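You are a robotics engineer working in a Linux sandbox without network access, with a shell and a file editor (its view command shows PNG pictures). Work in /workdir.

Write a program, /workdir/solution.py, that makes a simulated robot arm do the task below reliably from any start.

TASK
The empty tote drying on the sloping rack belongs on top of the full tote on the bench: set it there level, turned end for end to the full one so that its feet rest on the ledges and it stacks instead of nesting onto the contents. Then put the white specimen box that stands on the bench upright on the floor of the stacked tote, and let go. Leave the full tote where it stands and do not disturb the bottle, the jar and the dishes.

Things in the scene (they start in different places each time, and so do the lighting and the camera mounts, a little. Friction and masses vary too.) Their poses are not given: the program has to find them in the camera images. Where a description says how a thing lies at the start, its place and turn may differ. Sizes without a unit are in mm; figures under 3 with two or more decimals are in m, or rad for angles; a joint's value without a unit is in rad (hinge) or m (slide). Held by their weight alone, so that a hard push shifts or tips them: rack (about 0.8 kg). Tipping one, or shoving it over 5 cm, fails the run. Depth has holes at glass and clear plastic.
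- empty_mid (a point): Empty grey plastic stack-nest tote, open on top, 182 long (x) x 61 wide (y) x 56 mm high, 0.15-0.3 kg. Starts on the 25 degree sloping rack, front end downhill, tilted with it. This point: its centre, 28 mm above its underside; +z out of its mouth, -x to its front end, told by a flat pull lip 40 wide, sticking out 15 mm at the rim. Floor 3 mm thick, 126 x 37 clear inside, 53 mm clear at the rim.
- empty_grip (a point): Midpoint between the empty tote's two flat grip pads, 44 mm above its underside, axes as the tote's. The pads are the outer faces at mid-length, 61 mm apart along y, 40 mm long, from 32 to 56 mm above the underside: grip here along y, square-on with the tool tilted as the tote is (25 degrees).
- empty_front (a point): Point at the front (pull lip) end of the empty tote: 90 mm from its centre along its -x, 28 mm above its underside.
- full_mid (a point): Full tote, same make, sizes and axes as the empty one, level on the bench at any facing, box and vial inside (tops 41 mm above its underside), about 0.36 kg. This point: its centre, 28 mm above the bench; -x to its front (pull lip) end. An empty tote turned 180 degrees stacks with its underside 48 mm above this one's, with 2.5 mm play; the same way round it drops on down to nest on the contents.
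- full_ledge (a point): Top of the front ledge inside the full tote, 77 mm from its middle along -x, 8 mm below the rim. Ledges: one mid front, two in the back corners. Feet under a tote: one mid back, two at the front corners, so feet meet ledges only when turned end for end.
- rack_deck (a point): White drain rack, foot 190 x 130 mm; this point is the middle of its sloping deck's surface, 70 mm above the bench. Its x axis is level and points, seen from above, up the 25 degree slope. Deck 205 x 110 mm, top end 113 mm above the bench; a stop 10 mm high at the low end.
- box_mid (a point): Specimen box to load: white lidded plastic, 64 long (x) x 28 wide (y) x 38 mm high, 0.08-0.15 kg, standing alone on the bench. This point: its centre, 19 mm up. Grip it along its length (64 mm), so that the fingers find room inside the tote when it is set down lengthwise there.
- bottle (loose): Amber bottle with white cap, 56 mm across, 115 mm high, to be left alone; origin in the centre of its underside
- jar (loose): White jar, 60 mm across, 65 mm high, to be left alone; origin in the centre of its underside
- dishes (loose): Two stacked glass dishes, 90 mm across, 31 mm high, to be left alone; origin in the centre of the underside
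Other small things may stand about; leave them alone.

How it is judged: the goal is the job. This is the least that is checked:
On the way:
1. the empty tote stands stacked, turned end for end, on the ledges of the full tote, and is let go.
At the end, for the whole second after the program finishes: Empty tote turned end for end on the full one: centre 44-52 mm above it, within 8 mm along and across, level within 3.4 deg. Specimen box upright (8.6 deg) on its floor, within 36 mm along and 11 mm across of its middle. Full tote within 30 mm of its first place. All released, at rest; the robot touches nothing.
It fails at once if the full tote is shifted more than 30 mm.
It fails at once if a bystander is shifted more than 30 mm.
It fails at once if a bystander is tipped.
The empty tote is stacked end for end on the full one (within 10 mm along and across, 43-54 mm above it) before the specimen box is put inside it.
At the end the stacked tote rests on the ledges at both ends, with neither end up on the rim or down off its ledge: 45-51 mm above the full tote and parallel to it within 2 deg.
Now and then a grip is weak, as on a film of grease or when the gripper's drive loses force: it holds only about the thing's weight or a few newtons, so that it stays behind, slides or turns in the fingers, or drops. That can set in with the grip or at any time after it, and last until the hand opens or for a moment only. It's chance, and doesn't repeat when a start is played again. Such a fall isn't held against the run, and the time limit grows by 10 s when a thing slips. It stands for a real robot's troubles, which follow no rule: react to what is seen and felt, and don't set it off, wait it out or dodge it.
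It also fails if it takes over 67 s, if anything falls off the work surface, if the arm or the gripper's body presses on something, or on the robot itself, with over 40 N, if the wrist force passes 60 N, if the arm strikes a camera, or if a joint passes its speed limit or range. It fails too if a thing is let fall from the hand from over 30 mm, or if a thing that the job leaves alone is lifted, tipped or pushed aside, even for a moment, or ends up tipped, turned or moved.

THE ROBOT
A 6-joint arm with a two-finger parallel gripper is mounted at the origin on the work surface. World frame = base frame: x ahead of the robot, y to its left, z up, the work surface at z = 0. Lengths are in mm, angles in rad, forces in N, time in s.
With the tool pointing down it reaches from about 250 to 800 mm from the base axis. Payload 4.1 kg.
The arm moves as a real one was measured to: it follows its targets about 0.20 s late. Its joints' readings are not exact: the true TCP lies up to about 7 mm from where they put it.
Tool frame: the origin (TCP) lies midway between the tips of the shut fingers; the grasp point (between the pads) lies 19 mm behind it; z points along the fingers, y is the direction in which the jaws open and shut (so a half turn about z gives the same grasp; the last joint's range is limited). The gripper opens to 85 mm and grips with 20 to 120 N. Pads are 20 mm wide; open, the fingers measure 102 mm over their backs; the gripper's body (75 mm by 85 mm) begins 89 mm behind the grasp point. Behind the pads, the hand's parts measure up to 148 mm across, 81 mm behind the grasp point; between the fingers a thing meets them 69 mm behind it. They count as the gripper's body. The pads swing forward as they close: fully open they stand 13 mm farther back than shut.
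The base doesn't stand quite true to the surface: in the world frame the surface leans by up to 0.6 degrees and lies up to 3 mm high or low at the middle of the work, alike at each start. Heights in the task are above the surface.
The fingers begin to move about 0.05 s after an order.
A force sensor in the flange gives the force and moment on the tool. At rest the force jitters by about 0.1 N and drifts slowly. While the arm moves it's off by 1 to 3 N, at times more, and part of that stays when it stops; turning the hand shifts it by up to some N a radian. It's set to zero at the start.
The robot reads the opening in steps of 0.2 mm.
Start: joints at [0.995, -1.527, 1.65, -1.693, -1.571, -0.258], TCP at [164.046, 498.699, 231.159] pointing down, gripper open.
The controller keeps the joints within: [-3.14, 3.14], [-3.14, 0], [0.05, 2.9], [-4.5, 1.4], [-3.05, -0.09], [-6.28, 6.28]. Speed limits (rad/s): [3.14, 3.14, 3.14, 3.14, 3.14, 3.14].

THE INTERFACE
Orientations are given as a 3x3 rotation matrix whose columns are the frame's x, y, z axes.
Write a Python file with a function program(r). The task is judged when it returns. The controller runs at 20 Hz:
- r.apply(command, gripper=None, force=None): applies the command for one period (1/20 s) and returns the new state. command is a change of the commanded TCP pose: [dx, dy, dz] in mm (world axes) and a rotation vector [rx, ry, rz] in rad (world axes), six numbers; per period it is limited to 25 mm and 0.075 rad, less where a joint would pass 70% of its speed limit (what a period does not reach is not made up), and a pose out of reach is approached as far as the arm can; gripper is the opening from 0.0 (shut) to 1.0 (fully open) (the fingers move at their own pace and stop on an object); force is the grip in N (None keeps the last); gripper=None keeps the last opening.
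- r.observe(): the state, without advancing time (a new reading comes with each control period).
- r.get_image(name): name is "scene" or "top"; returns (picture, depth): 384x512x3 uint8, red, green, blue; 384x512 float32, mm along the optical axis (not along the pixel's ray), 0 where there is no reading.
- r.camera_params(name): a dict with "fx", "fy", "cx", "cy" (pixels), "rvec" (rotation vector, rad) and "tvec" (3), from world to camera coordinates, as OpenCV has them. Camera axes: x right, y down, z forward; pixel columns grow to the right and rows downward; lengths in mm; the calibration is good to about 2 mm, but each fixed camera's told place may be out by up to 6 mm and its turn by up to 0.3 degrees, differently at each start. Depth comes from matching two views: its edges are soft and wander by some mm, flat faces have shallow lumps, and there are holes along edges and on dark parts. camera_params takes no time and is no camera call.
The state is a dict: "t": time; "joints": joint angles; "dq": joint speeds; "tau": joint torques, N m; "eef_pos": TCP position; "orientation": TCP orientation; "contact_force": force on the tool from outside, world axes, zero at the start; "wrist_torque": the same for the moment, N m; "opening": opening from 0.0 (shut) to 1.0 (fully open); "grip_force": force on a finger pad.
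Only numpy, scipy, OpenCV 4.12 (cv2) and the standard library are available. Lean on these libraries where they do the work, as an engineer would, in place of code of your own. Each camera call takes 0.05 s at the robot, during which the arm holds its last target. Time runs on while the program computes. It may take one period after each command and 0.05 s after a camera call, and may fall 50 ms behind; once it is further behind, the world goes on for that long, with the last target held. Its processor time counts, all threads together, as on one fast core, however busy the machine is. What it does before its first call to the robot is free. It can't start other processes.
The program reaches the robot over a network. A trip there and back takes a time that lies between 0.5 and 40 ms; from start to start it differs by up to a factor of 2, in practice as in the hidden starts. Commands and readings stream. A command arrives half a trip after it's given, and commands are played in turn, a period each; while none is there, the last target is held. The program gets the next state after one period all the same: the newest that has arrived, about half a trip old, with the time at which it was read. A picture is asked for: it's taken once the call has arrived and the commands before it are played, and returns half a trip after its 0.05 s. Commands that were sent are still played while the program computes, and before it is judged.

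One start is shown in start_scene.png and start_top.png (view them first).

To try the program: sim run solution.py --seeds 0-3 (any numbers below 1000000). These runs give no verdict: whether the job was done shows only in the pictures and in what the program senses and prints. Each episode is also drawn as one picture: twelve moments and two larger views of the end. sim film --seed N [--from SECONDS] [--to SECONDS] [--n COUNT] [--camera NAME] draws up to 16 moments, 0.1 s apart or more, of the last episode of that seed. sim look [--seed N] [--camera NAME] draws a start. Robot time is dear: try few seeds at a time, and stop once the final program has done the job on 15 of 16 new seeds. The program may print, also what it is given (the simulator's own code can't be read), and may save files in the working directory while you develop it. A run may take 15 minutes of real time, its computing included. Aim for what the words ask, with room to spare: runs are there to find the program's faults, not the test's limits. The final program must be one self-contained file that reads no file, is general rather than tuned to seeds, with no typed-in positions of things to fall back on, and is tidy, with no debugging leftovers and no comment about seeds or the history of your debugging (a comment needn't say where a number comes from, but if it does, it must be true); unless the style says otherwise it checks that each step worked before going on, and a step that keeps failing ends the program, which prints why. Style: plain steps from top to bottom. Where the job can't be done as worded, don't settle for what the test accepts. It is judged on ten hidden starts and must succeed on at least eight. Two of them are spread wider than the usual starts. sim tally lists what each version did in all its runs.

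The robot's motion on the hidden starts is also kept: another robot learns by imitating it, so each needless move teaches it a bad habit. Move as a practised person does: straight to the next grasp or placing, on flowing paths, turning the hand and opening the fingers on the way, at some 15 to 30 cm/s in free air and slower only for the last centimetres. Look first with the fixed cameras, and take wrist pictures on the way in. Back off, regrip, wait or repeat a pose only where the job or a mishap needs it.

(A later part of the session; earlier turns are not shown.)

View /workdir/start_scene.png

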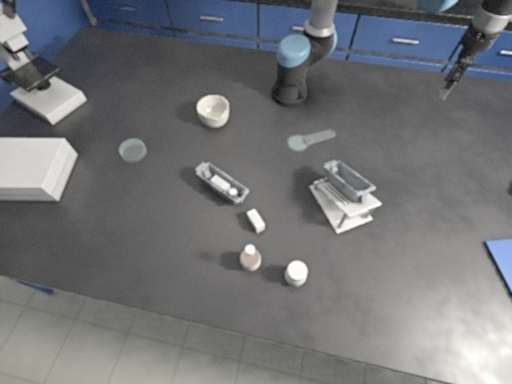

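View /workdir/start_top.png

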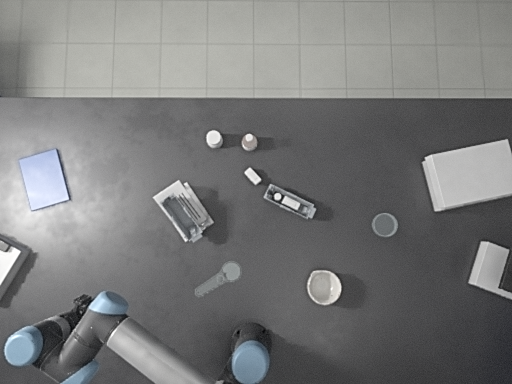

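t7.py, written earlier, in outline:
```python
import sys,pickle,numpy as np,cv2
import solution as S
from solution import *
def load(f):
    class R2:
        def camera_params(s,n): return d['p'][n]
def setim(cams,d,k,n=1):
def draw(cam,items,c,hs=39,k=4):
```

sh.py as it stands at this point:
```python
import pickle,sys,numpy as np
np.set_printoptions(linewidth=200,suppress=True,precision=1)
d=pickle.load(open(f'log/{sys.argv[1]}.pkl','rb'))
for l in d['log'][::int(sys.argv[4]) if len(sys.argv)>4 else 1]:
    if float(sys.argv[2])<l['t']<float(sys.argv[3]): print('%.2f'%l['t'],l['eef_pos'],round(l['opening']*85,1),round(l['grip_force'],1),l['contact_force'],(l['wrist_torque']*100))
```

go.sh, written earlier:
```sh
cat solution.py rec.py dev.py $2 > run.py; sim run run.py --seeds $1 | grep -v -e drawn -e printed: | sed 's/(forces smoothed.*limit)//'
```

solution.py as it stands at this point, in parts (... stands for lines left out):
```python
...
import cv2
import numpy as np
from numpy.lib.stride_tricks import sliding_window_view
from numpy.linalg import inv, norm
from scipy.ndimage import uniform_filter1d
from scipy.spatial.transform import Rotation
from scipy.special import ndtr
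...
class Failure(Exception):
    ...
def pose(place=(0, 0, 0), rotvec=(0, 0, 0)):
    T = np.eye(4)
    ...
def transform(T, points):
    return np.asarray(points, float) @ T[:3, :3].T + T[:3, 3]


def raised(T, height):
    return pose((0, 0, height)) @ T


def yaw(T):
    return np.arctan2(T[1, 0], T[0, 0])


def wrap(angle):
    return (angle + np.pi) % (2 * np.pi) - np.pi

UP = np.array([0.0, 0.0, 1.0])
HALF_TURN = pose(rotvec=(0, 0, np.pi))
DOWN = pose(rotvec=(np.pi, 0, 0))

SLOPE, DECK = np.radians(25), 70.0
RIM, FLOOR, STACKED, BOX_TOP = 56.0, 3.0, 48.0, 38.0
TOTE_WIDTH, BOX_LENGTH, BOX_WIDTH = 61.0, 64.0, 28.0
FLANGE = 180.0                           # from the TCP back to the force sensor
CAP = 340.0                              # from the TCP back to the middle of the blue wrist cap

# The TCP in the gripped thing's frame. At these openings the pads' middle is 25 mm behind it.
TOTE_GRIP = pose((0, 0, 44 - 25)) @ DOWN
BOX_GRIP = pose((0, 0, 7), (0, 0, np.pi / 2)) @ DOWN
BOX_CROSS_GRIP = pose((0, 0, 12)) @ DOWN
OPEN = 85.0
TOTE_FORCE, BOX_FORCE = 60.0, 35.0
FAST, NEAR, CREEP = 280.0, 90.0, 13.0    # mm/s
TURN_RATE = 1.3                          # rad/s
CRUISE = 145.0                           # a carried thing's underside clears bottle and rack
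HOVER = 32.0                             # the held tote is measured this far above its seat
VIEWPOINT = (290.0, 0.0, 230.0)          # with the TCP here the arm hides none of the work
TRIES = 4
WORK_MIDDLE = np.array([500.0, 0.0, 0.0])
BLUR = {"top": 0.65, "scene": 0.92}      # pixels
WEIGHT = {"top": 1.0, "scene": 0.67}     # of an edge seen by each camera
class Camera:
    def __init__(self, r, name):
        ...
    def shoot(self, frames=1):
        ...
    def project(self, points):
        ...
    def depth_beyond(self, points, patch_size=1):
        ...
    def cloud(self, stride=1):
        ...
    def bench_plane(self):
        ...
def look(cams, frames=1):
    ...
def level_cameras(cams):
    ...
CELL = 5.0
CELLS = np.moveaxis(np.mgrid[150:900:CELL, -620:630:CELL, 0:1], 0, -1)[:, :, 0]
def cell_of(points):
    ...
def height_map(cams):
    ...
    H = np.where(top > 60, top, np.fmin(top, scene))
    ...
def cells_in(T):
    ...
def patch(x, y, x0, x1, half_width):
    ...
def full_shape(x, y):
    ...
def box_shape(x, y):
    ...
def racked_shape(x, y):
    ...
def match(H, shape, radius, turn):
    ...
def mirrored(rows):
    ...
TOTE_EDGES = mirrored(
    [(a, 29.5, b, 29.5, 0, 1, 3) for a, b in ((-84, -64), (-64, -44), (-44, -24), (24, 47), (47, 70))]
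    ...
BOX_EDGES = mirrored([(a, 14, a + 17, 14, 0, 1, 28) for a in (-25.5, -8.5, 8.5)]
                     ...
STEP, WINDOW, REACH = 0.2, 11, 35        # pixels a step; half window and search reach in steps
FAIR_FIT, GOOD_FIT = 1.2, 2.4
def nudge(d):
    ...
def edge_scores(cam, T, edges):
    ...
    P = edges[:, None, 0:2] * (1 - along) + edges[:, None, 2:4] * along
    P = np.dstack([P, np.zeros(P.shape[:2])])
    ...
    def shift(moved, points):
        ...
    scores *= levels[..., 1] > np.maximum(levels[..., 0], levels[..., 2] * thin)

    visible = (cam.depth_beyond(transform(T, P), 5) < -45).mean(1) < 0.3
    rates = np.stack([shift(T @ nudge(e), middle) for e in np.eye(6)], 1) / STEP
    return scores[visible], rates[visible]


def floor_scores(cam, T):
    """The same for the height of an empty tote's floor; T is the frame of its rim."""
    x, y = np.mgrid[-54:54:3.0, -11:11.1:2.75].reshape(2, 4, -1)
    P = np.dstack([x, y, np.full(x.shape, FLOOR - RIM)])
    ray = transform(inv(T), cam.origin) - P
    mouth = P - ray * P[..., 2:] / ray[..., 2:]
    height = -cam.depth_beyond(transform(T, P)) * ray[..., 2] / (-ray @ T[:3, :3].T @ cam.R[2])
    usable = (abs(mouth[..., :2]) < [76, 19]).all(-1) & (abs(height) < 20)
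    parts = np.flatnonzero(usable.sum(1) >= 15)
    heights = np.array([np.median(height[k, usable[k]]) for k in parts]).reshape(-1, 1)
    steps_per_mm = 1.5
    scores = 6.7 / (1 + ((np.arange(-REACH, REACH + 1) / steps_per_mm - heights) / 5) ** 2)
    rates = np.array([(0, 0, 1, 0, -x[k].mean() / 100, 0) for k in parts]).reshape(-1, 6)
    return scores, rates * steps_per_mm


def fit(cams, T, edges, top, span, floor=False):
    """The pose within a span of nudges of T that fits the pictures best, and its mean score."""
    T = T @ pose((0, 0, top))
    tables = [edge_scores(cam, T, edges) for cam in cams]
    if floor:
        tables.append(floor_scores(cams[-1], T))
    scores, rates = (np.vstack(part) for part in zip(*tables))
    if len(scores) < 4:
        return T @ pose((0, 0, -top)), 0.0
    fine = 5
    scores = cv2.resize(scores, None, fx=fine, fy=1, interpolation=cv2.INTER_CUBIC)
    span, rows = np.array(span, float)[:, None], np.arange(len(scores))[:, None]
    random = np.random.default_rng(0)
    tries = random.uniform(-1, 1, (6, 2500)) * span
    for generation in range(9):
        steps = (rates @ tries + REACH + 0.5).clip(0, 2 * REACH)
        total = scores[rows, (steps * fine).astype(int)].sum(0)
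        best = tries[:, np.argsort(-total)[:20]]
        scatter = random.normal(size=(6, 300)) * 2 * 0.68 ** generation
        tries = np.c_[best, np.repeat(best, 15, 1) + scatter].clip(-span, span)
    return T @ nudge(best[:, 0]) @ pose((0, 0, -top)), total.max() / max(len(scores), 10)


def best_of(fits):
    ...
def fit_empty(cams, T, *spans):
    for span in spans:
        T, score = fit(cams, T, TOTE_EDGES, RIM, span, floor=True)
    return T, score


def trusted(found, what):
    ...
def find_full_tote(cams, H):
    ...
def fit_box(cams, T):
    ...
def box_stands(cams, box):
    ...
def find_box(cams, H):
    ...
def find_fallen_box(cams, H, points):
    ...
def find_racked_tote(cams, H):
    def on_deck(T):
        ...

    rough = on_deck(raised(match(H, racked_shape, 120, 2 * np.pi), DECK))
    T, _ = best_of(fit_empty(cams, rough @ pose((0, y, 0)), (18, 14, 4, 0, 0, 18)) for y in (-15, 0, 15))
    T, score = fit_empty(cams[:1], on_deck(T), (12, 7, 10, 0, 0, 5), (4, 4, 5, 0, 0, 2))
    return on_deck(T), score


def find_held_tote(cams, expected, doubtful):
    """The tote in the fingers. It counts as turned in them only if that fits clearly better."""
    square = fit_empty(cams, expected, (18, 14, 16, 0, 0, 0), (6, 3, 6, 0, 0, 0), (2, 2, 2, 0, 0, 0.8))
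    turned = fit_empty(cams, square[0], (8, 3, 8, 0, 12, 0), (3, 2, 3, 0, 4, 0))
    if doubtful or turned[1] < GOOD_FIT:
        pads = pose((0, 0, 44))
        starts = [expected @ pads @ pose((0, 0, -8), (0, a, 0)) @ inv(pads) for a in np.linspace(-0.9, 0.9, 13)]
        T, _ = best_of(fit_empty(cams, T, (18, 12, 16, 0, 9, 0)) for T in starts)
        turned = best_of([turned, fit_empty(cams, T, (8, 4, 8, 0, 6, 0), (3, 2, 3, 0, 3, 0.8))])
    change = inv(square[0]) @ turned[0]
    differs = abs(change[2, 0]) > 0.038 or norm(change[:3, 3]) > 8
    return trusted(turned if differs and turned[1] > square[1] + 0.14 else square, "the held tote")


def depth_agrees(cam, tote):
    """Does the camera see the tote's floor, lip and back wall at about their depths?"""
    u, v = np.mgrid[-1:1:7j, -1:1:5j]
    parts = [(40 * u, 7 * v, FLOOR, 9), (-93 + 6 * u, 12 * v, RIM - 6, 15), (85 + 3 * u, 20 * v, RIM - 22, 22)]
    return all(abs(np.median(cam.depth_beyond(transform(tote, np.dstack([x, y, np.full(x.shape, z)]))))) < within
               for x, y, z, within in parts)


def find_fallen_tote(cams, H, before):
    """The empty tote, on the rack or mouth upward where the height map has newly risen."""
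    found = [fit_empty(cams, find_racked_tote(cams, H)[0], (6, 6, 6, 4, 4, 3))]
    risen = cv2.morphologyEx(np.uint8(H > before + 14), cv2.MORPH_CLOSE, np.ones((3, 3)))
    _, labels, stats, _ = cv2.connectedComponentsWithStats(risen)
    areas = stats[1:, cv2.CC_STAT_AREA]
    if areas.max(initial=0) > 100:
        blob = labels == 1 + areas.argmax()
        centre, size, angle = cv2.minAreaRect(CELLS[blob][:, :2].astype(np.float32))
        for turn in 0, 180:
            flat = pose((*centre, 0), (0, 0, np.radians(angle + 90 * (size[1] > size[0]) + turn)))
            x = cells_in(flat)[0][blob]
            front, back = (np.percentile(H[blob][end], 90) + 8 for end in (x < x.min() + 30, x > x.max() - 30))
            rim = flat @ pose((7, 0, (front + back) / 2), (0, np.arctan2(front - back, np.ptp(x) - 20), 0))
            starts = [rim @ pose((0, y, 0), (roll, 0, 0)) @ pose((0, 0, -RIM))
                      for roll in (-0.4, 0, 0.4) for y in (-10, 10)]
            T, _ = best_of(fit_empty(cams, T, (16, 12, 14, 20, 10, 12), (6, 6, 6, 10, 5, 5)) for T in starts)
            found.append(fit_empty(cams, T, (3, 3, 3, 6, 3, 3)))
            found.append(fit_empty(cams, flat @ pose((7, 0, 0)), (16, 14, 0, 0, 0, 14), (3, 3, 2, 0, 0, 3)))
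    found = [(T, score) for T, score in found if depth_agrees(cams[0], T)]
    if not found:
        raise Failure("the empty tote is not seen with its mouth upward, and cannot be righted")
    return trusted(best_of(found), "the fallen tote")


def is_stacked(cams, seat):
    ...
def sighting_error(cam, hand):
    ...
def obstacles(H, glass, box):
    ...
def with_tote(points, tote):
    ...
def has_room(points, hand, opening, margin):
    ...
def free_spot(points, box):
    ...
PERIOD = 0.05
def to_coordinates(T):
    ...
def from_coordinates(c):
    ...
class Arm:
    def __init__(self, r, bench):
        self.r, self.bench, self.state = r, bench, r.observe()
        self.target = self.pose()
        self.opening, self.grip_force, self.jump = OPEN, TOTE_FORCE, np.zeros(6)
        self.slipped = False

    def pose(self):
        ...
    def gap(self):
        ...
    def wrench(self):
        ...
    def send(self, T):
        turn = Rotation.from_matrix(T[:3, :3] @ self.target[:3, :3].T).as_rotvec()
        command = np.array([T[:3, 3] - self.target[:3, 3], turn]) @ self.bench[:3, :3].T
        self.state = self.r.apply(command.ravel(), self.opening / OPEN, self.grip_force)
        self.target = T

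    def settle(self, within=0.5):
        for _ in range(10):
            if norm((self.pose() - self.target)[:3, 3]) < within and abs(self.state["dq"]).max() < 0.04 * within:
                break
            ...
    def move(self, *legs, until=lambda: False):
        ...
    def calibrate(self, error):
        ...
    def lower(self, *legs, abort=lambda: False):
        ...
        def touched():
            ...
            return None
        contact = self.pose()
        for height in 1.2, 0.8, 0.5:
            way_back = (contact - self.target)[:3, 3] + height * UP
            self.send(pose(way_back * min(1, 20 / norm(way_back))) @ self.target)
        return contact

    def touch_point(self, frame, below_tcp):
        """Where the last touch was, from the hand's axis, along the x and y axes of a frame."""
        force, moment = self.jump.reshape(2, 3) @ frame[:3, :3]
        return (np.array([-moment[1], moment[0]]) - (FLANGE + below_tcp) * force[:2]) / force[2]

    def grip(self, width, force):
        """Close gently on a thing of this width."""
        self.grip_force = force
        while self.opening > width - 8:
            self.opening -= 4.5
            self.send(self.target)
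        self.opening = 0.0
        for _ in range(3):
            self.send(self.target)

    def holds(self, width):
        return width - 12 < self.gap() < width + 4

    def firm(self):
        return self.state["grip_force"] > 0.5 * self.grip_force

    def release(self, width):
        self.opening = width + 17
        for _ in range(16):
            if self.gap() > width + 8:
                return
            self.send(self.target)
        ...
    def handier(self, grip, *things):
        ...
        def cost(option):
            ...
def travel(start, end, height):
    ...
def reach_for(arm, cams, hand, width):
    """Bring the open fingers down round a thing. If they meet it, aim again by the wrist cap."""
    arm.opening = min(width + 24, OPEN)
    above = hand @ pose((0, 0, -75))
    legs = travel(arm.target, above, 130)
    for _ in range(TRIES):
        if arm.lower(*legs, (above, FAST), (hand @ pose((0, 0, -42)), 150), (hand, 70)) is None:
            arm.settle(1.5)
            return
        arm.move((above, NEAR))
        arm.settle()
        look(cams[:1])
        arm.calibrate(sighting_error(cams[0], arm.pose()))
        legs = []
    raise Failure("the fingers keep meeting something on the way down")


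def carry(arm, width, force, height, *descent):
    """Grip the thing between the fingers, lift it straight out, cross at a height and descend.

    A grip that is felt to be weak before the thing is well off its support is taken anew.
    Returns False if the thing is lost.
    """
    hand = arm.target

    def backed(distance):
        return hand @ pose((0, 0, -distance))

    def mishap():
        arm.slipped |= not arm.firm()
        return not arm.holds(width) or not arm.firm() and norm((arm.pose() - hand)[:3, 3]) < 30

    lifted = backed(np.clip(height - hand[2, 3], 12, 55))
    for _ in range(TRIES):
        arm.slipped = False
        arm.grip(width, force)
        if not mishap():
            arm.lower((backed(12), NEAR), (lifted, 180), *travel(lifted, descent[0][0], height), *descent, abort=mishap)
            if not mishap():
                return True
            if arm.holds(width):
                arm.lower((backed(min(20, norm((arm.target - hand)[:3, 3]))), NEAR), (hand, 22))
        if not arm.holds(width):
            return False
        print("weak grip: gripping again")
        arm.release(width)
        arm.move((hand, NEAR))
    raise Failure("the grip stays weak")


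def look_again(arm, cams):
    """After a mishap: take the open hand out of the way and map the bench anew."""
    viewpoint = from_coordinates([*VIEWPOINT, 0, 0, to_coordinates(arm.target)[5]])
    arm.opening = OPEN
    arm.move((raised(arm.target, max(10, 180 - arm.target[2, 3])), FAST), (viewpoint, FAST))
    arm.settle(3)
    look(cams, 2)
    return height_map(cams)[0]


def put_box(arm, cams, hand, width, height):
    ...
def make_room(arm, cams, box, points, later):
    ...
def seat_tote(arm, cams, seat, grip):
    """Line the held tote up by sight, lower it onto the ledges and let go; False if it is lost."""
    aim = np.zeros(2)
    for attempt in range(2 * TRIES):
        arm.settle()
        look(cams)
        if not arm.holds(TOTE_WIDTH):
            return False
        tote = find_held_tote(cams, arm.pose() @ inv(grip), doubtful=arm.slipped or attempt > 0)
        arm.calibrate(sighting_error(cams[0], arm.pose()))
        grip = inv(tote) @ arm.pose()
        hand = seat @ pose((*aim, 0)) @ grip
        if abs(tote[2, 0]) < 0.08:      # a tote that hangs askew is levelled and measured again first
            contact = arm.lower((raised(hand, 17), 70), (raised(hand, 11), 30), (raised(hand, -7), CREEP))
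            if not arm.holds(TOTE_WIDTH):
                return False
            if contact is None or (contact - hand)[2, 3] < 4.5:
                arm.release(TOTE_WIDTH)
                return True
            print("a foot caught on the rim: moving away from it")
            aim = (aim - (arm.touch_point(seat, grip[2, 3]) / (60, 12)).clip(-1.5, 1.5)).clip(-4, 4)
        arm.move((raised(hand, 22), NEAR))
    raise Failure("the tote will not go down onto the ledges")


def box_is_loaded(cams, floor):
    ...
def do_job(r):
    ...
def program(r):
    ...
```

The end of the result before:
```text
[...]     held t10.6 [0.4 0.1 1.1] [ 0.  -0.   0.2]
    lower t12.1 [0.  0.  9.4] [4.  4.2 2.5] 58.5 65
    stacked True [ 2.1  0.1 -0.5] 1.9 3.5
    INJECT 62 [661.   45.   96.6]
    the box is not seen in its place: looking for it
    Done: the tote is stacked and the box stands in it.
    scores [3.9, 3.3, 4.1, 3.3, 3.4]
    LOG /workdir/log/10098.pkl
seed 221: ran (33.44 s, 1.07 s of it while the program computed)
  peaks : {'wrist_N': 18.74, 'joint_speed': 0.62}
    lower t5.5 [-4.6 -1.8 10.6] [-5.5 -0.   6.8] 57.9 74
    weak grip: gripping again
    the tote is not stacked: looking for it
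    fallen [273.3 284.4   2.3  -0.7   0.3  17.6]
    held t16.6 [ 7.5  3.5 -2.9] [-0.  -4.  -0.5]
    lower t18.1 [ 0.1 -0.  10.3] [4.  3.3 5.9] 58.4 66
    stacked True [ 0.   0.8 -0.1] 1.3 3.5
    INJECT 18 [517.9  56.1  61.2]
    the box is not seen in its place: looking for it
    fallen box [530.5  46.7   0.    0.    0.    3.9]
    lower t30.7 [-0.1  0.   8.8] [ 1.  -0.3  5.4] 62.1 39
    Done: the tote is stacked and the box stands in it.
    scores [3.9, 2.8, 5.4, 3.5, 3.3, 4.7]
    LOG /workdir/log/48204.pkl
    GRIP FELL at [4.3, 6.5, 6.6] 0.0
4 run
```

```bash
cd /workdir; cat > t21.py <<'E'
from t7 import *
rows=[]
for f,i in(('48618',0),('48618',4),('19016',1),('29035',0),('13860',0),('48204',0)):
    d,cams=load(f);k,T0,T,n=d['notes']['fits'][i];setim(cams,d,k)
    rows.append(np.hstack([draw(c,it,transform(T,[0,0,40]),39,3) for it in([(T,TOTE_EDGES,56)],[]) for c in cams]))
    out=[]
    for a in range(-9,10,3):
        F=fit_empty(cams,T0@pose((0,0,44),(0,np.radians(a),0))@pose((0,0,-44)),(18,8,16,0,0,0),(3,3,3,0,0,0));out.append('%d:%.2f%s'%(a,F[1],(inv(T0)@F[0])[:3,3].round().astype(int)))
    print(f,*out,len(floor_scores(cams[1],T@pose((0,0,56)))[0]))
cv2.imwrite('pics/z.png',np.hstack([np.vstack(rows[:3]),np.vstack(rows[3:])]))
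E
python3 t21.py
```

View /workdir/pics/z.png

```text
48618 -9:1.74[19  2  5] -6:2.07[16  3  7] -3:2.66[12  2  7] 0:2.35[8 2 7] 3:1.80[  4   2 -11] 6:1.61[  1   1 -15] 9:1.59[ -3   1 -19] 0
48618 -9:1.64[  9  -7 -13] -6:1.84[  6  -7 -11] -3:2.13[ 2 -6 -9] 0:2.78[-2 -6 -7] 3:2.57[ -5  -6 -10] 6:1.97[ -8  -8 -16] 9:1.82[-11  -6 -17] 0
19016 -9:2.47[9 4 2] -6:2.79[ 7  2 -1] -3:3.46[5 2 1] 0:3.78[3 1 1] 3:3.30[0 1 3] 6:2.69[-3  1  6] 9:2.50[-6  1 14] 4
29035 -9:1.97[ 2 -4 -8] -6:2.02[-1 -4 -8] -3:1.97[-4 -4 -7] 0:2.14[  8  -4 -18] 3:2.39[  6  -2 -19] 6:2.46[  3  -2 -17] 9:2.54[  1  -2 -12] 4
13860 -9:2.70[ 11  -1 -10] -6:2.79[ 8 -1 -7] -3:2.98[ 4 -1 -3] 0:3.03[ 2 -1 -2] 3:2.67[-3 -1  0] 6:2.36[-2 -1 -1] 9:2.26[-4 -1  1] 4
48204 -9:2.43[11  4  3] -6:3.09[9 5 0] -3:3.23[ 6  4 -4] 0:3.03[ 5  3 -3] 3:2.86[ 2  4 -5] 6:2.41[ -1   4 -11] 9:2.28[ -4   4 -14] 2
```

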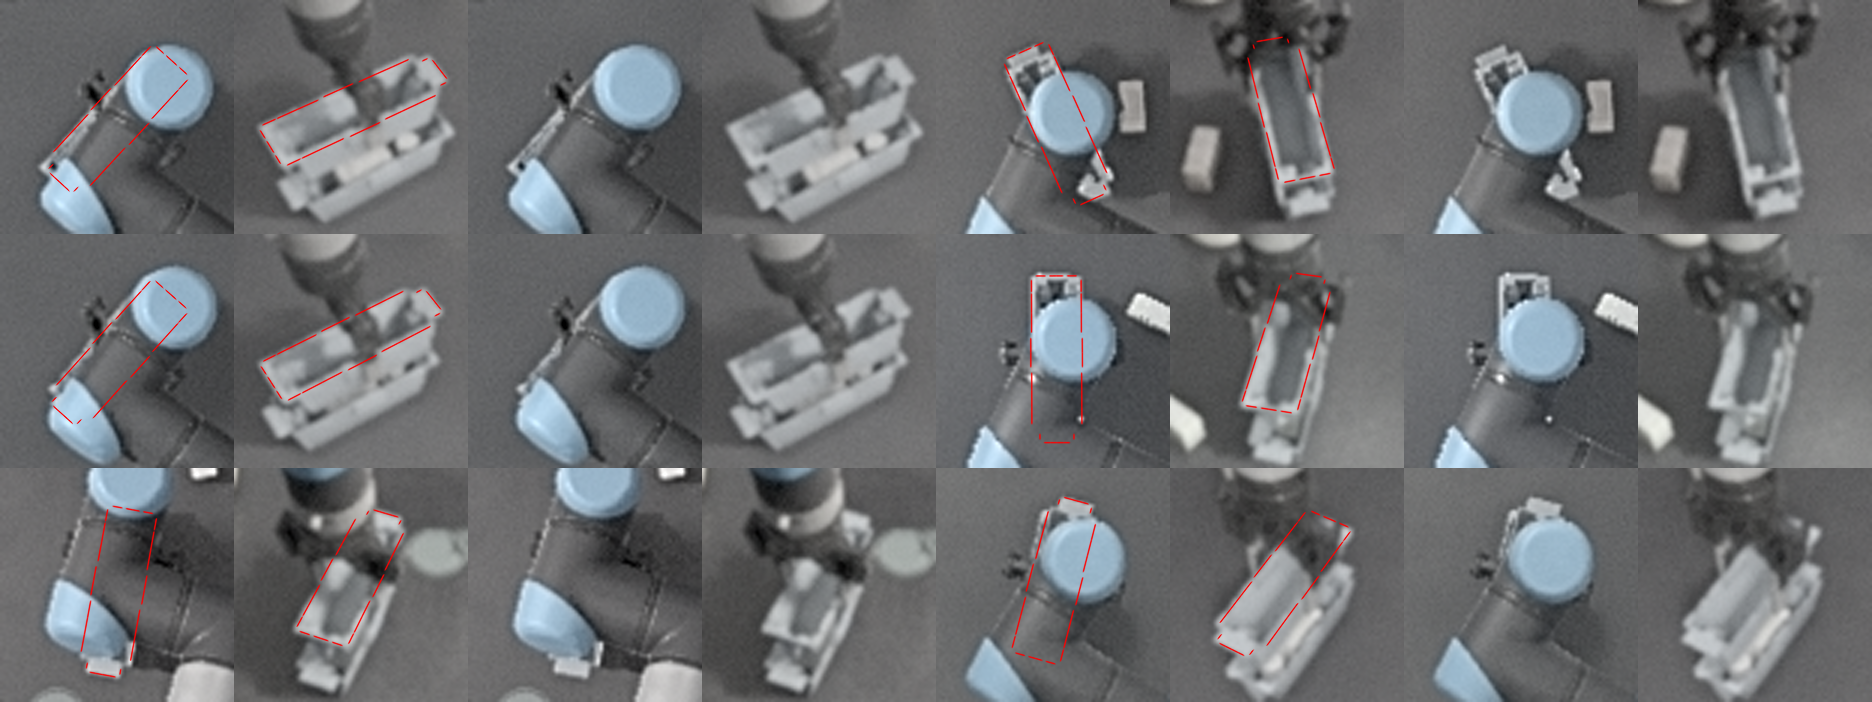

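```bash
cd /workdir; python3 - <<'E'
s=open('solution.py').read()
def rep(a,b):
    global s
    assert s.count(a)==1,a
    s=s.replace(a,b)
def between(a,b,new):
    global s
    i=s.index(a);j=s.index(b,i) if b else len(s);s=s[:i]+new+s[j:]
between("def floor_scores","def fit(",'''def inside_scores(cam, T):
    """The same for the depth of an empty tote's floor and side walls; T is the frame of its rim."""
    u, v = np.mgrid[-12:13:3.0, -1:1:9j].reshape(2, -1)
    faces = [(np.c_[x + u, 11 * v, 0 * v + FLOOR - RIM], UP, 6.7) for x in (-42, -14, 14, 42)]
    faces += [(np.c_[x + u, side * (22.5 + 16 * TAPER * v), 16 * v - 26.5], (0, -side, TAPER), WALL)
              for x in (-42, 42) for side in (-1, 1)]
    P, normal, weight = (np.array(part) for part in zip(*faces))
    ray = transform(inv(T), cam.origin) - P
    mouth = P - ray * P[..., 2:] / ray[..., 2:]
    ray /= -(ray @ T[:3, :3].T @ cam.R[2])[..., None]
    facing = (ray * normal[:, None]).sum(-1)
    offset = -cam.depth_beyond(transform(T, P)) * facing
    usable = (abs(mouth[..., :2]) < [76, 19]).all(-1) & (abs(offset) < 20 * facing + 4) & (facing > 0.4)
    seen = np.flatnonzero(usable.sum(1) >= 15)
    offsets = np.array([np.median(offset[k, usable[k]]) for k in seen]).reshape(-1, 1)
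    steps_per_mm = 1.5
    scores = weight[seen, None] / (1 + ((np.arange(-REACH, REACH + 1) / steps_per_mm - offsets) / 5) ** 2)
    return scores, np.c_[normal, np.cross(P.mean(1), normal) / 100][seen] * steps_per_mm


''')
rep("floor_scores(cams[-1], T)","inside_scores(cams[-1], T)")
rep("span, floor=False)","span, hollow=False)");rep("    if floor:\n","    if hollow:\n");rep("floor=True","hollow=True")
rep("TOTE_WIDTH, BOX_LENGTH, BOX_WIDTH =","TAPER = 8 / 53                           # outward lean of a tote's side walls\nWALL=4\nTOTE_WIDTH, BOX_LENGTH, BOX_WIDTH =")
between("def find_held_tote","def depth_agrees",'''def find_held_tote(cams, expected, doubtful):
    """The tote in the fingers. It counts as turned in them only if that fits clearly better."""
    def squared(T):
        return fit_empty(cams, expected @ pose((inv(expected) @ T)[:3, 3]), (6, 3, 6, 0, 0, 0), (2, 2, 2, 0, 0, 0.8))

    square = squared(fit_empty(cams, expected @ pose((0, 0, -3)), (18, 14, 14 if doubtful else 6, 0, 0, 0))[0])
    turned = fit_empty(cams, square[0], (8, 3, 8, 0, 12, 0), (3, 2, 3, 0, 4, 0))
    if doubtful or turned[1] < 2.9:
        pads = pose((0, 0, 44))
        starts = [expected @ pads @ pose((0, 0, -8), (0, a, 0)) @ inv(pads) for a in np.linspace(-0.9, 0.9, 13)]
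        T, _ = best_of(fit_empty(cams, T, (18, 12, 16, 0, 9, 0)) for T in starts)
        turned = best_of([turned, fit_empty(cams, T, (8, 4, 8, 0, 6, 0), (3, 2, 3, 0, 3, 0.8))])
    least_turn, least_gain = (0.035, 0.14) if doubtful else (0.06, 0.25)
    square = best_of([square, squared(turned[0])])
    if abs((inv(expected) @ turned[0])[2, 0]) > least_turn and turned[1] > square[1] + least_gain:
        return trusted(turned, "the held tote")
    return trusted(square, "the held tote")


''')
rep("found = [fit_empty(cams, find_racked_tote(cams, H)[0], (6, 6, 6, 4, 4, 3))]","racked = find_racked_tote(cams, H)[0]\n    found = [(racked, fit_empty(cams, racked, (6, 6, 6, 0, 0, 1))[1])]")
between("    def touch_point(","    def grip(",'''    def touch_point(self, frame):
        """Where the last touch was in the x-y plane of a frame."""
        force, moment = self.jump.reshape(2, 3) @ frame[:3, :3]
        moment = moment + np.cross(transform(inv(frame) @ self.pose(), (0, 0, -FLANGE)), force)
        return np.array([-moment[1], moment[0]]) / force[2]

''')
rep("arm.touch_point(seat, grip[2, 3])","arm.touch_point(seat)")
rep("    aim = np.zeros(2)\n","    aim, catches = np.zeros(2), 0\n")
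rep('''            if contact is None or (contact - hand)[2, 3] < 4.5:
                arm.release(TOTE_WIDTH)
                return True
''','''            # A tote that keeps catching is left on the rim, to be measured clear of the arm.
            catches += 1
            if contact is None or (contact - hand)[2, 3] < (4.5 if catches < TRIES else 12):
                arm.release(TOTE_WIDTH)
                return True
''')
open('solution.py','w').write(s)
E
cat > t22.py <<'E'
from t7 import *
import glob,os,copy
from multiprocessing import Pool
def armpose(d,n):
    l=d['log'][n-1];T=pose(l['eef_pos']);T[:3,:3]=l['orientation'];return inv(d['notes']['bench'])@T
def one(f):
    try: d,cams=load(f)
    except Exception: return
    fits=[q for q in d['notes']['fits'] if abs(q[1][2,0])<.1];L=d['log']
    if not fits or 'again' in d['notes'] and f!='48618' or f in('49071','29506','19016','17111'): return
    k,T0,T,n=fits[0];rel=next((i for i in range(n,len(L)) if L[i]['g']>0),None)
    if rel is None or fits[-1][0]+4>len(d['ims']): return
    A,Ad=armpose(d,n),armpose(d,rel+4);seat=raised(d['notes']['full']@HALF_TURN,48)
    setim(cams,d,fits[-1][0]+2);tr,sc=fit(cams[:1],seat,TOTE_EDGES,RIM,(5,5,0,0,0,2))
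    if len(edge_scores(cams[0],raised(tr,56),TOTE_EDGES)[0])<14: return
    setim(cams,d,k);o=[]
    for sel in(cams,cams[1:]):
      for w in(0,2,4,7):
        S.WALL=w
        try: est=find_held_tote(sel,T0,False)
        except Failure: est=T0
        o.append(six(inv(tr)@Ad@inv(A)@est)[[0,1,2,4]])
    return f,np.array(o)
with Pool(4) as p: R=[x for x in p.map(one,[os.path.basename(f)[:-4] for f in sorted(glob.glob('log/*.pkl'))]) if x]
E=np.array([r[1] for r in R])
for f,o in R:
    if abs(o[:4]).max()>2.5: print(f,*o[:4])
np.set_printoptions(precision=2);print(len(E));print(np.c_[np.sqrt((E**2).mean(0)),E.mean(0),(abs(E[...,:2])>2.5).any(-1).sum(0)])
E
OPENBLAS_NUM_THREADS=1 python3 t22.py
```

```text
12302 [-1.2  2.4  3.2 -0. ] [-1.4  2.7  3.8 -0. ] [-1.1  2.   2.8 -0. ] [-1.5  2.9  4.  -0. ]
23708 [ 1.3  0.4 -2.6 -0. ] [ 1.4  0.6 -2.7 -0. ] [ 0.6  3.   0.7 -0. ] [ 0.4  3.5  1.1 -0. ]
26082 [-2.4 -0.  -2.9  2.6] [-2.2 -1.  -1.8  2.6] [-1.7 -1.5 -0.8  2.6] [-1.6 -2.   0.1  2.6]
31236 [-0.3  0.   2.8  0. ] [-0.4  0.   3.   0. ] [-0.5 -0.1  3.2  0. ] [-0.4 -0.   3.2  0. ]
31457 [-0.  -0.  -0.3  0. ] [0.5 2.  2.4 0. ] [0.5 2.  2.4 0. ] [0.9 2.4 2.9 0. ]
42463 [-0.7  0.4  2.6  0. ] [-0.8  0.2  2.2  0. ] [-0.8  0.2  2.3  0. ] [-0.8  0.2  2.3  0. ]
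44657 [-0.2 -1.4  1.6  0. ] [ 0.1 -1.3  3.2  0. ] [ 0.  -1.3  3.3  0. ] [ 0.1 -1.5  3.3  0. ]
30
[[ 0.9   0.87  1.5   0.64 -0.41  0.06  0.44  0.17  0.  ]
 [ 0.91  1.01  1.59  0.64 -0.38  0.13  0.66  0.17  1.  ]
 [ 0.81  1.14  1.45  0.64 -0.4   0.2   0.84  0.17  1.  ]
 [ 0.81  1.29  1.55  0.64 -0.39  0.22  0.98  0.17  2.  ]
 [ 3.96  4.    4.95  0.64 -1.51  1.07  2.59  0.17 14.  ]
 [ 3.32  2.62  2.9   0.64 -1.53  0.33  1.77  0.17 15.  ]
 [ 3.16  2.24  2.38  0.64 -1.56  0.16  1.55  0.17 15.  ]
 [ 3.2   2.21  2.37  0.64 -1.61  0.1   1.58  0.17 15.  ]]
```

```bash
cd /workdir; sed -i "s/find_held_tote(sel,T0,False)/find_held_tote(sel,T0,True)/; s/for sel in(cams,cams\[1:\])/for sel in(cams,)/" t22.py; OPENBLAS_NUM_THREADS=1 python3 t22.py
```

```text
12302 [-1.2  2.4  3.2 -0. ] [-1.3  2.5  3.3 -0. ] [-1.3  2.   2.9 -0. ] [-1.5  2.8  3.7 -0. ]
23708 [ 1.4  0.6 -2.4 -0. ] [ 1.4  0.6 -2.7 -0. ] [ 0.6  3.1  0.5 -0. ] [ 0.5  2.8  0.6 -0. ]
31236 [-0.3  0.   2.8  0. ] [-0.4 -0.1  3.2  0. ] [-0.5 -0.1  3.2  0. ] [-0.4 -0.   3.2  0. ]
31457 [0.5 2.  2.2 0. ] [0.  1.4 1.6 0. ] [1.  2.4 3.  0. ] [0.9 2.5 3.  0. ]
42463 [-0.7  0.2  2.5  0. ] [-0.8  0.3  2.5  0. ] [-0.9  0.1  2.   0. ] [-0.9  0.1  2.1  0. ]
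44657 [-0.1 -1.3  1.6  0. ] [-0.1 -1.3  3.3  0. ] [-0.1 -1.4  1.7  0. ] [-0.1 -1.5  1.5  0. ]
48618 [-0.   0.3 -1.5  0.2] [-0.3 -0.1 -2.2  0.2] [ 3.8  7.9  8.3 -2.5] [-0.1  1.1 -0.7  0.2]
30
[[ 0.74  0.94  1.39  0.08 -0.25  0.12  0.64  0.02  0.  ]
 [ 0.79  0.94  1.58  0.11 -0.27  0.07  0.65  0.02  0.  ]
 [ 1.02  1.82  2.03  0.45 -0.11  0.44  1.11 -0.09  2.  ]
 [ 0.75  1.17  1.43  0.12 -0.3   0.24  0.81  0.02  2.  ]]
```

```bash
cd /workdir; python3 - <<'E'
s=open('solution.py').read()
i=s.index("def inside_scores");j=s.index("def fit(")
s=s[:i]+'''def floor_scores(cam, T):
    """The same for the height of four parts of an empty tote's floor; T is the frame of its rim."""
    x, y = np.mgrid[-54:54:3.0, -11:11:9j].reshape(2, 4, -1)
    P = np.dstack([x, y, np.full(x.shape, FLOOR - RIM)])
    ray = transform(inv(T), cam.origin) - P
    mouth = P - ray * P[..., 2:] / ray[..., 2:]
    height = cam.depth_beyond(transform(T, P)) * ray[..., 2] / (ray @ T[:3, :3].T @ cam.R[2])
    usable = (abs(mouth[..., :2]) < [76, 19]).all(-1) & (abs(height) < 20)
    parts = np.flatnonzero(usable.sum(1) >= 15)
    heights = np.array([np.median(height[k, usable[k]]) for k in parts]).reshape(-1, 1)
    steps_per_mm = 1.5
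    scores = 6.7 / (1 + ((np.arange(-REACH, REACH + 1) / steps_per_mm - heights) / 5) ** 2)
    rates = np.array([(0, 0, 1, 0, -x[k].mean() / 100, 0) for k in parts]).reshape(-1, 6)
    return scores, rates * steps_per_mm


'''+s[j:]
s=s.replace("inside_scores","floor_scores").replace("TAPER = 8 / 53                           # outward lean of a tote's side walls\nWALL=4\n","")
open('solution.py','w').write(s)
E
python3 sh.py 48204 3.9 6.8 2; sim film --seed 221 --from 4 --to 7.3 --n 12
```

View /workdir/pics/part_3_221.png

```text
3.96 [438.7 350.8  89.4] 58.5 64.6 [ 0.1  3.6 -1.5] [-2.3 12.1  5.2]
4.06 [437.5 350.2  90.8] 58.5 64.5 [-0.1  2.4 -3.7] [-31.5  61.8   2.9]
4.16 [434.9 349.2  96. ] 58.5 64.4 [-1.7  2.1 -4.4] [-39.3  86.8   1.9]
4.26 [430.9 347.7 105.8] 59.9 21.0 [-1.1  2.7 -4.2] [-37.5  80.7   3.8]
4.36 [426.1 345.7 119.4] 57.9 72.7 [-1.2  1.6 -3.6] [-41.1  91.8   2. ]
4.46 [423.1 344.5 129.5] 57.9 72.7 [-2.1  1.3 -2.2] [-39.5  86.9   2.4]
4.56 [422.2 344.  132. ] 57.9 72.7 [-1.8  1.7 -3.1] [-40.   89.3   1.3]
4.66 [423.1 344.3 129.3] 57.9 72.7 [-1.6  2.2 -2.9] [-41.6  89.5   3. ]
4.76 [425.  345.1 123.4] 57.9 72.7 [-2.3  2.  -3.7] [-40.6  88.    3.4]
4.86 [427.2 346.1 116.5] 57.9 72.7 [-1.4  1.8 -3.4] [-39.2  89.8   1.9]
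4.96 [429.3 346.9 110.6] 57.9 72.7 [-0.4  0.7 -4. ] [-40.2  92.8   2.2]
5.06 [430.8 347.6 106.3] 57.9 72.7 [-2.1  1.1 -4.1] [-39.3  89.1   2.2]
5.16 [431.9 348.1 103.3] 57.9 72.7 [-1.2  1.6 -4. ] [-40.4  90.6   2.4]
5.26 [432.9 348.5 101. ] 57.9 72.7 [-1.   0.5 -3.4] [-38.3  91.4   1.3]
5.36 [434.  348.9  99.2] 57.9 73.5 [-3.2  0.6  3.5] [-55.  100.5  -1.2]
5.46 [435.1 349.4  98.1] 57.9 74.4 [-4.6  0.4  9.6] [-51.3 104.6   1.3]
5.56 [434.6 349.2  98.6] 57.9 73.8 [-5.4  0.1  3. ] [-68.4 158.5   1.8]
5.66 [434.2 349.   99.1] 68.8 0.0 [-2.4  1.6 -1.4] [-31.3  62.6   2.3]
5.76 [434.1 348.9  99.5] 77.9 0.0 [-2.1  1.7 -1.4] [-30.6  61.9   3.2]
5.86 [434.1 348.9  99.5] 78.1 0.0 [-1.8  2.1 -1.1] [-30.1  62.3   3. ]
5.96 [434.5 349.   98.7] 78.1 0.0 [-1.8  1.4 -1. ] [-29.9  63.4   2.6]
6.06 [435.5 349.5  96.2] 78.1 0.0 [-1.8  1.6 -1.6] [-31.6  62.    2.5]
6.16 [436.8 350.   93. ] 78.1 0.0 [-1.2  1.4 -1.1] [-29.6  64.    1.5]
6.26 [437.8 350.4  90.6] 74.6 0.0 [-1.   1.6 -0.5] [-29.2  62.4   3. ]
6.36 [438.2 350.5  89.3] 65.7 0.0 [-1.6  1.5 -1. ] [-28.6  62.3   2.1]
6.46 [438.4 350.6  88.8] 56.7 0.0 [-1.2  1.2 -1.3] [-28.8  62.6   1.5]
6.56 [438.5 350.7  88.7] 47.4 0.0 [-1.4  1.3 -1.6] [-29.   63.5   1.5]
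6.66 [438.5 350.7  88.6] 32.7 0.0 [-1.5  1.4 -1.4] [-29.4  62.9   1.6]
6.76 [438.5 350.7  88.8] 41.1 0.0 [-1.6  1.6 -1.5] [-31.   65.5   1.6]
picture: /workdir/pics/part_3_221.png
```

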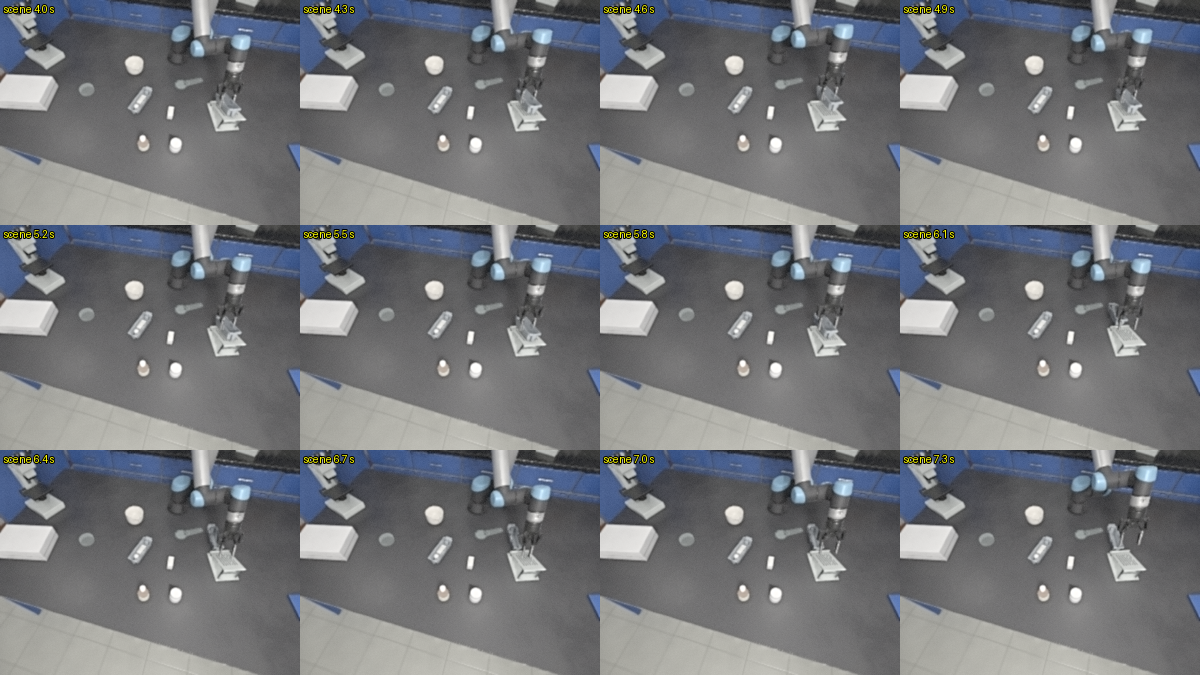

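```bash
cd /workdir; python3 - <<'E'
s=open('solution.py').read()
i=s.index("def carry(");j=s.index("def look_again")
s=s[:i]+'''def carry(arm, width, force, height, *descent):
    """Grip the thing between the fingers, lift it straight out, cross at a height and descend.

    If the grip is felt to stay weak before the thing is well off its support, the thing is set
    back and gripped anew. Returns False if it is lost.
    """
    hand = arm.target
    lifted = backed(hand, np.clip(height - hand[2, 3], 12, 55))
    legs = [(backed(hand, 12), NEAR), (lifted, 180), *travel(lifted, descent[0][0], height), *descent]
    # On a slope the thing goes back a little uphill, or its feet may land on the rack's stop.
    set_back = pose(20 * (UP - hand[2, 2] * hand[:3, 2])) @ hand

    def lost():
        return not arm.holds(width)

    def weak():
        return arm.weak_for >= 3 and norm((arm.pose() - hand)[:3, 3]) < 40

    for _ in range(TRIES):
        arm.grip(width, force)
        if not lost() and arm.weak_for == 0:
            arm.lower(*legs, abort=lambda: lost() or weak())
            if lost() or not weak():
                return not lost()
            way_down = min(20, norm((arm.target - hand)[:3, 3]))
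            arm.lower((backed(set_back, way_down), NEAR), (set_back, 22), abort=lost)
        if lost():
            return False
        print("weak grip: gripping again")
        arm.release(width)
        arm.move((hand, NEAR))
    raise Failure("the grip stays weak")


'''+s[j:]
def rep(a,b):
    global s
    assert s.count(a)==1,a
    s=s.replace(a,b)
rep('''def yaw(T):''','''def backed(hand, distance):
    return hand @ pose((0, 0, -distance))


def yaw(T):''')
rep("above = hand @ pose((0, 0, -75))","above = backed(hand, 75)");rep("(hand @ pose((0, 0, -42)), 150)","(backed(hand, 42), 150)")
rep("        self.slipped = False\n","        self.weak_for, self.slipped = 0, False      # periods of weak grip; has this grip been weak?\n")
rep('''        self.target = T

''','''        self.target = T
        weak = self.opening == 0 and self.state["grip_force"] < 0.6 * self.grip_force
        self.weak_for = self.weak_for + 1 if weak else 0
        self.slipped |= weak

''')
rep('''        for _ in range(3):
            self.send(self.target)
''','''        for _ in range(3):
            self.send(self.target)
        self.slipped = False
''')
rep('''    def firm(self):
        return self.state["grip_force"] > 0.5 * self.grip_force

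''','')
open('solution.py','w').write(s)
E
sh go.sh 300-315 | grep -v -e scores
```

```text
seed 300: ran (20.22 s, 0.6 s of it while the program computed)
  peaks : {'wrist_N': 18.23, 'joint_speed': 0.46}
    held t7.0 [ 5.6 -3.3 -5.1] [ 0.  -0.  -0.5]
    lower t8.8 [ 0. -0.  6.] [-0.1  2.4  3.6] 58.4 65
    stacked True [ 0.  -0.9 -0.8] -0.6 3.3
    lower t17.5 [0.2 0.  8.2] [1.9 1.8 7. ] 62.1 39
    Done: the tote is stacked and the box stands in it.
    LOG /workdir/log/7616.pkl
seed 301: ran (20.29 s, 0.61 s of it while the program computed)
  peaks : {'wrist_N': 19.12, 'joint_speed': 0.49}
    lower t5.0 [-13.3 -17.1  29.3] [ 1.4  3.2 -2.6] 54.3 64
    weak grip: gripping again
    held t8.8 [ 1.8  3.5 -0.6] [-0.   0.   0.5]
    lower t10.3 [-0.2  0.1  9.6] [0.4 1.6 1.5] 58.4 65
    stacked True [-1.2 -0.3  0.5] -1.0 3.5
    lower t17.6 [ 0.  -0.   7.8] [ 3.2 -1.5  5.4] 62.1 39
    Done: the tote is stacked and the box stands in it.
    LOG /workdir/log/32327.pkl
    GRIP FELL at [4.5, 4.5, 4.6, 4.7, 4.7] 11.064302623271942
seed 302: ran (20.97 s, 0.52 s of it while the program computed)
  peaks : {'wrist_N': 13.25, 'joint_speed': 0.43}
    held t8.0 [5.8 1.  0. ] [-0.   0.  -0.2]
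    lower t9.7 [ 0.  -0.1  8.1] [ 0.7 -1.   2.8] 58.5 65
    stacked True [2.5 0.6 1.5] 0.9 3.0
    lower t18.3 [ 0.1 -0.   8.4] [-1.3  1.5  3.5] 62.1 39
    Done: the tote is stacked and the box stands in it.
    LOG /workdir/log/33541.pkl
seed 303: ran (29.52 s, 0.61 s of it while the program computed)
  peaks : {'wrist_N': 23.1, 'joint_speed': 0.4}
    lower t8.1 [-0.   0.   8.2] [-0.9 -1.3  2.7] 26.2 36
    held t16.4 [ 0.   0.2 -1.9] [ 0.   0.  -0.5]
    lower t18.2 [ 0.  -0.   5.5] [0.9 0.3 3.7] 58.5 65
    stacked True [ 0.   0.4 -0.8] -0.0 2.8
    lower t26.8 [ 0.2 -0.   8.4] [-1.4  8.4  8.4] 62.1 40
    Done: the tote is stacked and the box stands in it.
    LOG /workdir/log/46748.pkl
seed 304: ran (19.99 s, 0.53 s of it while the program computed)
  peaks : {'wrist_N': 17.7, 'joint_speed': 0.59}
    held t8.2 [ 7.2  0.6 -2.3] [-0.  0.  0.]
    lower t10.1 [ 0.  -0.   7.1] [6.7 3.4 3.7] 58.4 65
    stacked True [ 1.2  1.3 -0.4] 0.5 2.9
    lower t17.3 [ 0.2 -0.2  8.6] [ 2.6 -1.9  5.8] 62.1 39
    Done: the tote is stacked and the box stands in it.
    LOG /workdir/log/10241.pkl
seed 305: ran (19.56 s, 0.62 s of it while the program computed)
  peaks : {'wrist_N': 17.36, 'joint_speed': 0.56}
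    held t7.6 [-7.2  0.6 -2.8] [ 0.   0.  -0.1]
    lower t9.5 [-0.2  0.1  4.3] [-1.9  1.2  3.5] 58.5 66
    stacked True [1.7 0.4 1.6] -0.3 3.6
    lower t16.8 [0.2 0.  7.9] [-0.5  3.7  7.2] 62.1 39
    Done: the tote is stacked and the box stands in it.
    LOG /workdir/log/48627.pkl
seed 306: ran (19.63 s, 0.47 s of it while the program computed)
  peaks : {'wrist_N': 17.83, 'joint_speed': 0.52}
    held t7.2 [ 1.8  2.8 -6.7] [-0.   0.  -0.5]
    lower t9.2 [0.1 0.  3. ] [-1.  -0.7  2.8] 58.4 65
    stacked True [ 0.2  0.9 -1.5] -0.0 3.5
    lower t16.9 [-0.1  0.   8.6] [-3.2 -4.   5.4] 62.1 39
    Done: the tote is stacked and the box stands in it.
    LOG /workdir/log/13451.pkl
seed 307: ran (18.95 s, 0.61 s of it while the program computed)
  peaks : {'wrist_N': 19.84, 'joint_speed': 0.5}
    held t7.2 [  6.7   0.8 -10.3] [ 0.   0.  -0.3]
    lower t9.0 [0.1 0.  5.6] [-4.3 -3.   6.7] 57.7 74
    stacked True [1.  0.4 0.6] 0.8 3.7
    lower t16.3 [-0.1  0.1 13.8] [-2.2 -0.   7.7] 61.5 48
    Done: the tote is stacked and the box stands in it.
    LOG /workdir/log/2873.pkl
    GRIP FELL at [4.3, 14.0, 14.0, 14.1] 7.010914720594883
seed 308: ran (20.0 s, 0.6 s of it while the program computed)
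  peaks : {'wrist_N': 20.78, 'joint_speed': 0.34}
    held t7.8 [-2.9  3.2 -6. ] [-0.  -0.  -0.4]
    lower t9.4 [ 0.1 -0.   7.7] [-0.6 -0.3  4.8] 57.9 73
    stacked True [-1.1  0.1  1.6] -0.8 3.4
    lower t17.3 [ 0.1 -0.1  9.5] [-0.7 -0.1  8.2] 62.1 39
    Done: the tote is stacked and the box stands in it.
    LOG /workdir/log/28667.pkl
    GRIP FELL at [4.9, 5.0] 19.856957495212555
seed 309: ran (18.72 s, 0.47 s of it while the program computed)
  peaks : {'wrist_N': 27.86, 'joint_speed': 0.33}
    held t7.3 [2.5 0.9 1.9] [-0.   0.  -0.5]
    lower t9.1 [-0.1 -0.   6.9] [5.6 3.9 5.5] 58.7 65
    stacked True [-0.1 -0.7  0.7] -0.2 2.7
    lower t16.0 [ 0.2 -0.1  8.3] [-1.6  3.5 11.5] 62.1 40
    Done: the tote is stacked and the box stands in it.
    LOG /workdir/log/49605.pkl
seed 310: ran (20.44 s, 0.47 s of it while the program computed)
  peaks : {'wrist_N': 15.03, 'joint_speed': 0.45}
    held t7.9 [-0.   1.8  0.3] [ 0.   0.  -0.5]
    lower t9.7 [-0.   0.   6.6] [-0.9 -0.5  2.5] 58.7 65
    stacked True [0.2 0.3 0.4] 0.2 2.7
    lower t17.7 [ 0.1 -0.1  8.5] [-0.9 -4.   6.1] 62.1 39
    Done: the tote is stacked and the box stands in it.
    LOG /workdir/log/13013.pkl
seed 311: ran (19.17 s, 0.6 s of it while the program computed)
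  peaks : {'wrist_N': 23.08, 'joint_speed': 0.32}
    held t7.7 [-1.5  1.  -2.7] [-0. -0. -0.]
    lower t9.5 [0.1 0.  5.5] [ 0.3 -2.   7.8] 58.5 66
    stacked True [-1.2 -0.3 -0.9] -1.4 2.2
    lower t16.4 [-0.   0.   8.9] [ 0.9 -1.6  5.6] 62.1 39
    Done: the tote is stacked and the box stands in it.
    LOG /workdir/log/25607.pkl
seed 312: ran (20.56 s, 0.47 s of it while the program computed)
  peaks : {'wrist_N': 13.62, 'joint_speed': 0.5}
    held t7.2 [12.4  7.  -8.7] [ 0.  -0.  -0.4]
    lower t9.0 [0.1 0.  7.5] [-0.9 -4.6  4.5] 58.2 65
    stacked True [0.2 0.8 0.6] 0.3 3.7
    lower t17.8 [0.2 0.1 8.4] [-0.2  0.3  6.4] 62.1 40
    Done: the tote is stacked and the box stands in it.
    LOG /workdir/log/53084.pkl
seed 313: ran (18.62 s, 0.6 s of it while the program computed)
  peaks : {'wrist_N': 19.6, 'joint_speed': 0.33}
    held t7.2 [ 2.8  4.  -2.4] [-0.   0.   0.5]
    lower t8.9 [ 0.1 -0.1  7.6] [ 0.5 -0.2  4.1] 58.4 65
    stacked True [-0.7  0.5  0.5] -1.2 3.3
    lower t15.9 [ 0.1 -0.1  8.2] [-0.8  1.9  5.3] 62.1 39
    Done: the tote is stacked and the box stands in it.
    LOG /workdir/log/37581.pkl
seed 314: ran (25.11 s, 0.59 s of it while the program computed)
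  peaks : {'wrist_N': 27.14, 'joint_speed': 0.35}
    lower t6.8 [ 0.3 -0.1  8.4] [1.2 4.  7.7] 62.1 39
    held t13.7 [ 2.6 -2.7 -3.2] [-0.   0.  -0.3]
    lower t15.5 [ 0.  -0.   6.1] [4.1 6.  4.3] 58.5 66
    stacked True [-0.4 -1.   0.2] 0.1 3.5
    lower t22.4 [-0.  -0.   9.5] [0.5 2.9 4.5] 62.1 39
    Done: the tote is stacked and the box stands in it.
    LOG /workdir/log/24936.pkl
seed 315: ran (19.83 s, 0.51 s of it while the program computed)
  peaks : {'wrist_N': 10.29, 'joint_speed': 0.49}
    held t8.5 [12.3 -0.4 -9.3] [-0.   0.  -0.5]
    lower t10.3 [ 0.1 -0.1  6.4] [-4.2  5.1  3.8] 58.2 65
    stacked True [ 0.9 -0.7  0.1] 0.0 3.4
    lower t17.1 [ 0.1 -0.1  7.1] [-0.   2.7 -0.5] 62.8 23
    Done: the tote is stacked and the box stands in it.
    LOG /workdir/log/22942.pkl
    GRIP FELL at [13.5, 13.6] 22.730870470404625
16 run
```

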